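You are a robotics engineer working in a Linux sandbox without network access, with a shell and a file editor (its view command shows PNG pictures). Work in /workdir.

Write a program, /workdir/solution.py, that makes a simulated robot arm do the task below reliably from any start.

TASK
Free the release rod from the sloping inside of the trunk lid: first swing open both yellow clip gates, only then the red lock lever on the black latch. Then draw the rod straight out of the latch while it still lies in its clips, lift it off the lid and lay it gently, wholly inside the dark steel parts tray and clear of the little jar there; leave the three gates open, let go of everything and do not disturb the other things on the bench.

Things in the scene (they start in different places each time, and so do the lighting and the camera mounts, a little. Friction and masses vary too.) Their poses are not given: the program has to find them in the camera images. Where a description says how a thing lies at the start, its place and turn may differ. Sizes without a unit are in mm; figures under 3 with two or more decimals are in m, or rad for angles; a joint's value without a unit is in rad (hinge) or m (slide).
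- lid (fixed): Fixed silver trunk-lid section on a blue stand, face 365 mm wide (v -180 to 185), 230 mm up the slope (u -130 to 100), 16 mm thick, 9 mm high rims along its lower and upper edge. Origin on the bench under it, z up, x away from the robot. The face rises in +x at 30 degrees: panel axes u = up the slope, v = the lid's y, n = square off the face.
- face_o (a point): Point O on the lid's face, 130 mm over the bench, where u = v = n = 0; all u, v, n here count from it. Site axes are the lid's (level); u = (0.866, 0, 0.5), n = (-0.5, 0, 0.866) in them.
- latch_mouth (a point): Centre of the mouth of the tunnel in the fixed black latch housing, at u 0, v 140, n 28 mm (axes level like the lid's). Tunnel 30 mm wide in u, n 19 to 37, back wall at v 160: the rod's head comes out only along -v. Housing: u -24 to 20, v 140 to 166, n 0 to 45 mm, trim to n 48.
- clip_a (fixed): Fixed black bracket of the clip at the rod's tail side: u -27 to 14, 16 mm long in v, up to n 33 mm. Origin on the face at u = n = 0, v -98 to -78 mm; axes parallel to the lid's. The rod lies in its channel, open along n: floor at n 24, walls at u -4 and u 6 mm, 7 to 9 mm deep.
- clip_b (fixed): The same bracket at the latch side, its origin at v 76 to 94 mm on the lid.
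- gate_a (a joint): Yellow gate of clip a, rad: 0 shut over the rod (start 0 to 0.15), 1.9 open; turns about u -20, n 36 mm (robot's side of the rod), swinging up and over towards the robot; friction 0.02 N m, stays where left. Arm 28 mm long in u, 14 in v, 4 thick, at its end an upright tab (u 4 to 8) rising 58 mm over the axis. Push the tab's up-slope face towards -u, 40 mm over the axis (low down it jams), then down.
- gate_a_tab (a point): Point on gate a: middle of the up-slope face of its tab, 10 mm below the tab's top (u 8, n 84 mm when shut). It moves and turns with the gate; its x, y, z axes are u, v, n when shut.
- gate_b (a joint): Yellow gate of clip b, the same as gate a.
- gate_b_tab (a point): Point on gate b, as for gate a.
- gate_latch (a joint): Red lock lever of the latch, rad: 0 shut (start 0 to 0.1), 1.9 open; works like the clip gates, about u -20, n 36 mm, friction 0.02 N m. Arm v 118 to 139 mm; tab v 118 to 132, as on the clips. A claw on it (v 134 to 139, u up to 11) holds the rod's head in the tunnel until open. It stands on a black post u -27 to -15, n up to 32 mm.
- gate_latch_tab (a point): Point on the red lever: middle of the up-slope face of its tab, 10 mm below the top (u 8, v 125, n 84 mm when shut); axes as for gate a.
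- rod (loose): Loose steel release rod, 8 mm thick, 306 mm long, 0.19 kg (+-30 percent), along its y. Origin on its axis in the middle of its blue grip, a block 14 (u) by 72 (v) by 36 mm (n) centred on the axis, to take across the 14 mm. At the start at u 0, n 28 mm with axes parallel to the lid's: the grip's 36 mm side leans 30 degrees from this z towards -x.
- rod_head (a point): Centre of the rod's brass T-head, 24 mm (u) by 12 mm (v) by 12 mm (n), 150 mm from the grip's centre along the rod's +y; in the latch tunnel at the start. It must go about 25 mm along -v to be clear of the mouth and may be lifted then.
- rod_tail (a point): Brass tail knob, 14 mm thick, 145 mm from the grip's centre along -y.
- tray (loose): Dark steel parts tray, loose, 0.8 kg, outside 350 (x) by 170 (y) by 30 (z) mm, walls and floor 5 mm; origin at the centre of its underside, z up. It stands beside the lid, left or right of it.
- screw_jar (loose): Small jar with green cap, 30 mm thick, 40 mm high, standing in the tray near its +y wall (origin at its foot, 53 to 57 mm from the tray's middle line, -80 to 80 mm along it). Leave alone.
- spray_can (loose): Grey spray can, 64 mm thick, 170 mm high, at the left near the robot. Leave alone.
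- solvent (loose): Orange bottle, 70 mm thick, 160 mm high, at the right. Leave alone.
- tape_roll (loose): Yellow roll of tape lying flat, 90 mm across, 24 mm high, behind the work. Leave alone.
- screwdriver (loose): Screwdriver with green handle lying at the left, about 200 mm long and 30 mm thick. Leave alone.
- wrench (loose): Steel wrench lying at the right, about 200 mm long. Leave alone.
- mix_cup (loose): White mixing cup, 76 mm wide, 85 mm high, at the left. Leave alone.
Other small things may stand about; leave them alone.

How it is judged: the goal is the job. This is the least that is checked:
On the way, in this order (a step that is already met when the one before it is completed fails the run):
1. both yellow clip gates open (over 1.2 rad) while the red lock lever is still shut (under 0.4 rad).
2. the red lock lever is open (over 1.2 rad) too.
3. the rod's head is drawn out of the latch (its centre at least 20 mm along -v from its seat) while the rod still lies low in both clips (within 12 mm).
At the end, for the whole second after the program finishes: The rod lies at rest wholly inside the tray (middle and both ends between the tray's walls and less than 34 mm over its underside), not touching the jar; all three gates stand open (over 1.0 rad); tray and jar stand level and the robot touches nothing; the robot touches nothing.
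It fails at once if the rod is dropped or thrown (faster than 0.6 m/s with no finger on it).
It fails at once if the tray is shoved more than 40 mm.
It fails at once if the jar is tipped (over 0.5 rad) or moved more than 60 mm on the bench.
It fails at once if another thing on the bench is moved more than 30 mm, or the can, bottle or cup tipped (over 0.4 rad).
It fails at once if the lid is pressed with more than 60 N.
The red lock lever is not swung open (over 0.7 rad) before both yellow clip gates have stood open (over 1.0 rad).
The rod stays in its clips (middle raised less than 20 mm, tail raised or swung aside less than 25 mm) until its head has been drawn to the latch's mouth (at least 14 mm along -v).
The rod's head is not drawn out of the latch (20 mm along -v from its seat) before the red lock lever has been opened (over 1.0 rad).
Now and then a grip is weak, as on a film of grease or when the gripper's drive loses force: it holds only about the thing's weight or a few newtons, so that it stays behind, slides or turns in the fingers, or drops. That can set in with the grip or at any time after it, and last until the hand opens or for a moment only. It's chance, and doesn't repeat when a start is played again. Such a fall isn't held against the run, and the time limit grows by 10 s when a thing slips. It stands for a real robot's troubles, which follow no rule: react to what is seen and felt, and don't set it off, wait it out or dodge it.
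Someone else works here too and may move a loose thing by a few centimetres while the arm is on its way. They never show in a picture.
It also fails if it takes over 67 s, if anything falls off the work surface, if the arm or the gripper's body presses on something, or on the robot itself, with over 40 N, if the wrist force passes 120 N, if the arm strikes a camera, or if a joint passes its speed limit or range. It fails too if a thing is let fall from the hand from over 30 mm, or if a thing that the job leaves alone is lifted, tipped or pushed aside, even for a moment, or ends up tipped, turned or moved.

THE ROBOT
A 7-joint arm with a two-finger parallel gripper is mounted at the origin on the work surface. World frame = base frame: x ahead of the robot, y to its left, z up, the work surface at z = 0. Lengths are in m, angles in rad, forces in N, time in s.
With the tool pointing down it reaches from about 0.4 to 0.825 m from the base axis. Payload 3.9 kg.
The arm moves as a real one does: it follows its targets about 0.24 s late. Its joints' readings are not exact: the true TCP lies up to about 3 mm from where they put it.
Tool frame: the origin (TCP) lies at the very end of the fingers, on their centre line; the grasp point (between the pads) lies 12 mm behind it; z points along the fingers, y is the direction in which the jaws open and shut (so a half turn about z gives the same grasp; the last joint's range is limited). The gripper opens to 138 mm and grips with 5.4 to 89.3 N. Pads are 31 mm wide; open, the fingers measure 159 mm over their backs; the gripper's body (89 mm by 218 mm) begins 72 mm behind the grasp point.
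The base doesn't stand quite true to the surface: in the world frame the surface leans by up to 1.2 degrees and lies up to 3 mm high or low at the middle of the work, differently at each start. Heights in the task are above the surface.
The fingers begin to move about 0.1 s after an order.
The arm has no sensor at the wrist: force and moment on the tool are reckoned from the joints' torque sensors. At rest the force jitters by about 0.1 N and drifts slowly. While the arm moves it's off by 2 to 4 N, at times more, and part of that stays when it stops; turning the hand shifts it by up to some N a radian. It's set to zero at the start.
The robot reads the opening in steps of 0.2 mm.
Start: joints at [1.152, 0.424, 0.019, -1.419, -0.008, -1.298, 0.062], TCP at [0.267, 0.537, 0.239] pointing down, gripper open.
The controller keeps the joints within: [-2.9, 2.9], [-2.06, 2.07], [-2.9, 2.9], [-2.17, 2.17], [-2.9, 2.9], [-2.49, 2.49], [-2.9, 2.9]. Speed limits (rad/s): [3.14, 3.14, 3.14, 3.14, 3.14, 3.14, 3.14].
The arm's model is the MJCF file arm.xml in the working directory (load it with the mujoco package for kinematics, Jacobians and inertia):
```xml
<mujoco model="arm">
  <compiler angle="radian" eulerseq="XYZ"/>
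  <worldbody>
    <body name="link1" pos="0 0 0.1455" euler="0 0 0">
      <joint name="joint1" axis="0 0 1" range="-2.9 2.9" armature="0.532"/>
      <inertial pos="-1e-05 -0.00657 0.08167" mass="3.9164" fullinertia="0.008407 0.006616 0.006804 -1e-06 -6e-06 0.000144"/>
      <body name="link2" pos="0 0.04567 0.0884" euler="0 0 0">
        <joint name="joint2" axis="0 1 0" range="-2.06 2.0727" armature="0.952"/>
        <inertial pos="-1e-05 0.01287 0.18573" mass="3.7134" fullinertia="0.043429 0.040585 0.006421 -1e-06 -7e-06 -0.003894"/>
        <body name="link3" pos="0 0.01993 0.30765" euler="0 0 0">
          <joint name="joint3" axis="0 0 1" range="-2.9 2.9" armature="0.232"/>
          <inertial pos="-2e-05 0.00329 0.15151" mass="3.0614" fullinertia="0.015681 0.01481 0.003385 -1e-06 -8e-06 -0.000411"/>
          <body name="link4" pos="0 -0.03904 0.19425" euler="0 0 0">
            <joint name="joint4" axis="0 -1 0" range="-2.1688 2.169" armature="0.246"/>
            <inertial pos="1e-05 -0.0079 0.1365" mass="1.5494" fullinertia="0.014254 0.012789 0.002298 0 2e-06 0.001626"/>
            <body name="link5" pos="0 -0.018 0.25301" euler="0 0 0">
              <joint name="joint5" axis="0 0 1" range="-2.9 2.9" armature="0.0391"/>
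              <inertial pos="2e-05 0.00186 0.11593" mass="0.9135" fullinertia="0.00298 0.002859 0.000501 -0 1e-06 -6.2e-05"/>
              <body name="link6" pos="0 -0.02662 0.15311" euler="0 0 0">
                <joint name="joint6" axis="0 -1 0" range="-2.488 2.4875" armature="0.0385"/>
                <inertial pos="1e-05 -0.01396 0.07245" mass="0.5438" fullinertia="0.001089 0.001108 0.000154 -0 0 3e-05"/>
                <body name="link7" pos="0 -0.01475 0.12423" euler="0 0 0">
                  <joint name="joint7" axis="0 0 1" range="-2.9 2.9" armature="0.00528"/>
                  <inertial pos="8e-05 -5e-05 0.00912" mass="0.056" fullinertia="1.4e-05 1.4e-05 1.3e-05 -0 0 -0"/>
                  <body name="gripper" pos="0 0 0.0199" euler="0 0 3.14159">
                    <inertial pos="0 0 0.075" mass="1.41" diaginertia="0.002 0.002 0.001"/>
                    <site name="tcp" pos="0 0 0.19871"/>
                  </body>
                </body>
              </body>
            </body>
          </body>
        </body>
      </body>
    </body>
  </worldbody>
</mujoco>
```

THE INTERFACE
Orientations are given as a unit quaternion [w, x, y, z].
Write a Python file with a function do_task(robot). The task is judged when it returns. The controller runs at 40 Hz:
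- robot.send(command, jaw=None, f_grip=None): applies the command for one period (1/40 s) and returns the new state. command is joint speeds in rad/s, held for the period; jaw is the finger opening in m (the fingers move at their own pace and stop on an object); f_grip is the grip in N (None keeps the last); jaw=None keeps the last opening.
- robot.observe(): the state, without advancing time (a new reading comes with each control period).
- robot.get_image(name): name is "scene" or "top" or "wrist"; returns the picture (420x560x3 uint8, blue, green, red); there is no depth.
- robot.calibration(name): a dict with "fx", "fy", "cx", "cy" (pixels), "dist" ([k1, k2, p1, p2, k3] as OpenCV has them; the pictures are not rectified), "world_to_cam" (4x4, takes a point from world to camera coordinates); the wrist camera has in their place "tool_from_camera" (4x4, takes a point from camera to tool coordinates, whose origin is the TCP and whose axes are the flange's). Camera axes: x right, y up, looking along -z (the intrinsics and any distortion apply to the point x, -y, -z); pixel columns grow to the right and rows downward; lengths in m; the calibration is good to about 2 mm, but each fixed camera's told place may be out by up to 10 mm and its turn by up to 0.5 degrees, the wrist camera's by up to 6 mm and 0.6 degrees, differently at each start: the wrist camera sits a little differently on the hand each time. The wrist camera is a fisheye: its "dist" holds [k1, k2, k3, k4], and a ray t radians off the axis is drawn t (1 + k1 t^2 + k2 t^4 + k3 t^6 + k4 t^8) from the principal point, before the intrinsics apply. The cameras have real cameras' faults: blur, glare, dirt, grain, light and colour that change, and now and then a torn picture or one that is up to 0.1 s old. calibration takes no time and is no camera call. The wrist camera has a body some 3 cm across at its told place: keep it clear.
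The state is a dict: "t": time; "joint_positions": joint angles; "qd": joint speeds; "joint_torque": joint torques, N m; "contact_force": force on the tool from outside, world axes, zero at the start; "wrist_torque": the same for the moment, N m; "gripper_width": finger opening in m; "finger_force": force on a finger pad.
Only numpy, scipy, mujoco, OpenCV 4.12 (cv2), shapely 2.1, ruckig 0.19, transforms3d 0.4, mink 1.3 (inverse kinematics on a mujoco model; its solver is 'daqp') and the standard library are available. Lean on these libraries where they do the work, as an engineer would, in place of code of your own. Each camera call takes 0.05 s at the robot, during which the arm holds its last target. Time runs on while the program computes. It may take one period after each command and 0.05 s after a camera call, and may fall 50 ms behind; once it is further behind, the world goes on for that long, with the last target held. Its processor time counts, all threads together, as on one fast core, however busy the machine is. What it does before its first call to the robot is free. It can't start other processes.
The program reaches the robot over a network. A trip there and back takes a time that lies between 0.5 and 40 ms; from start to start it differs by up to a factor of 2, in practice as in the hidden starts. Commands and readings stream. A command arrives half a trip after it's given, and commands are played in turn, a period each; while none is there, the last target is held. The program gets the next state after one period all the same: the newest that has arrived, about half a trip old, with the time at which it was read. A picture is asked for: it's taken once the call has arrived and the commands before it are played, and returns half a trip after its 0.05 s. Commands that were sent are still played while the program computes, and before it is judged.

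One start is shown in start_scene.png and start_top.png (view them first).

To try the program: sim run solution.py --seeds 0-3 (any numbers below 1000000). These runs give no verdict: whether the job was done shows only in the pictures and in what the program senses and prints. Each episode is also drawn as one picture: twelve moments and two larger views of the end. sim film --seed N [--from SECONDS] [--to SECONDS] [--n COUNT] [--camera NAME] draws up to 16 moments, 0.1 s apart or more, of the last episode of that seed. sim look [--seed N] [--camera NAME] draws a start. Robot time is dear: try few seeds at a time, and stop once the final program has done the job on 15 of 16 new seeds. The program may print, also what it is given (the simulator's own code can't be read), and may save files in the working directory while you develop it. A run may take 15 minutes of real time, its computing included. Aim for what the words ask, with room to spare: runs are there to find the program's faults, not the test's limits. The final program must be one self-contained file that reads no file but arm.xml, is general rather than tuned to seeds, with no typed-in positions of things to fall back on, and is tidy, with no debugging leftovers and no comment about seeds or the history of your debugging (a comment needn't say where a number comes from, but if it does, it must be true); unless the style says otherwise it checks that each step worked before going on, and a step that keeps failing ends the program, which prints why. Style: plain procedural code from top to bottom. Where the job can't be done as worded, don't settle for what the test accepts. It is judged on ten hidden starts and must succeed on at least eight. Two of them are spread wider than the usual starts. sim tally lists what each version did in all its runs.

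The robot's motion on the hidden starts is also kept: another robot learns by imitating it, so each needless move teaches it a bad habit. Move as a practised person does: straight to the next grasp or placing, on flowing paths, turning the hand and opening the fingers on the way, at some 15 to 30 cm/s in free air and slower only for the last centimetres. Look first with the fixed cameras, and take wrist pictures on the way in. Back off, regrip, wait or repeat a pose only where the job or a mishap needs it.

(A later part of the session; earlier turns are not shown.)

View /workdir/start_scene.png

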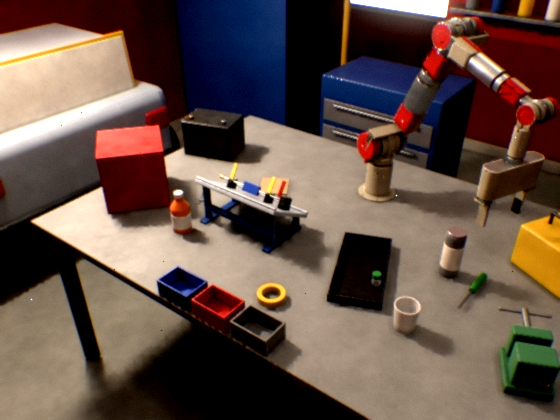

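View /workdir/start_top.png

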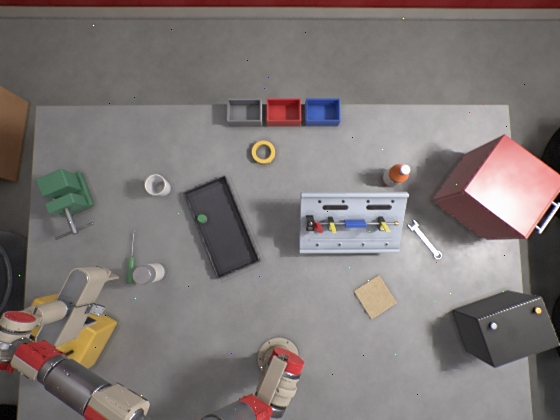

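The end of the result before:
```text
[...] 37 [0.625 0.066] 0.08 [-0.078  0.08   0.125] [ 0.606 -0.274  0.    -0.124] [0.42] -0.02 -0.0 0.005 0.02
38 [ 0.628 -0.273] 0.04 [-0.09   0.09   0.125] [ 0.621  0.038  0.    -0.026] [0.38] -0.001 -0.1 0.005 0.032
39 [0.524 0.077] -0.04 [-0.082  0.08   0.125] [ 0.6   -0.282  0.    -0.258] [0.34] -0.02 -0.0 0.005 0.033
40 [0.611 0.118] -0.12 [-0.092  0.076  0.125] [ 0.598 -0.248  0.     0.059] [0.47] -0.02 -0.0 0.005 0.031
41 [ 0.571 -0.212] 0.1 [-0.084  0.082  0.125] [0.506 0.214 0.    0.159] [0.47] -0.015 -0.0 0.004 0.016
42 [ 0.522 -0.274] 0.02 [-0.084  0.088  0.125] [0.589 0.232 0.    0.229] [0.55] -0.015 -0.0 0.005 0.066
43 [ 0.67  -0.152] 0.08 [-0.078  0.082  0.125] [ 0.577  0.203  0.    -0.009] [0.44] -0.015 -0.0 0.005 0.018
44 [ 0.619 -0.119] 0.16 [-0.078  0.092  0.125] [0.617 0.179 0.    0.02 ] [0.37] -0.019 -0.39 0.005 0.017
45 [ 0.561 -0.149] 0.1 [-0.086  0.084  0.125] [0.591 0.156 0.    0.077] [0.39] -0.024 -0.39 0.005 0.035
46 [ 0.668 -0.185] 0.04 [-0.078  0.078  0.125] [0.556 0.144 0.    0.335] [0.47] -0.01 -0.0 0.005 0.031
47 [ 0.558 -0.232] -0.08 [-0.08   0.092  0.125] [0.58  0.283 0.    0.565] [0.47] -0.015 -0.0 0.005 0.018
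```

View /workdir/m0.png

View /workdir/m1.png

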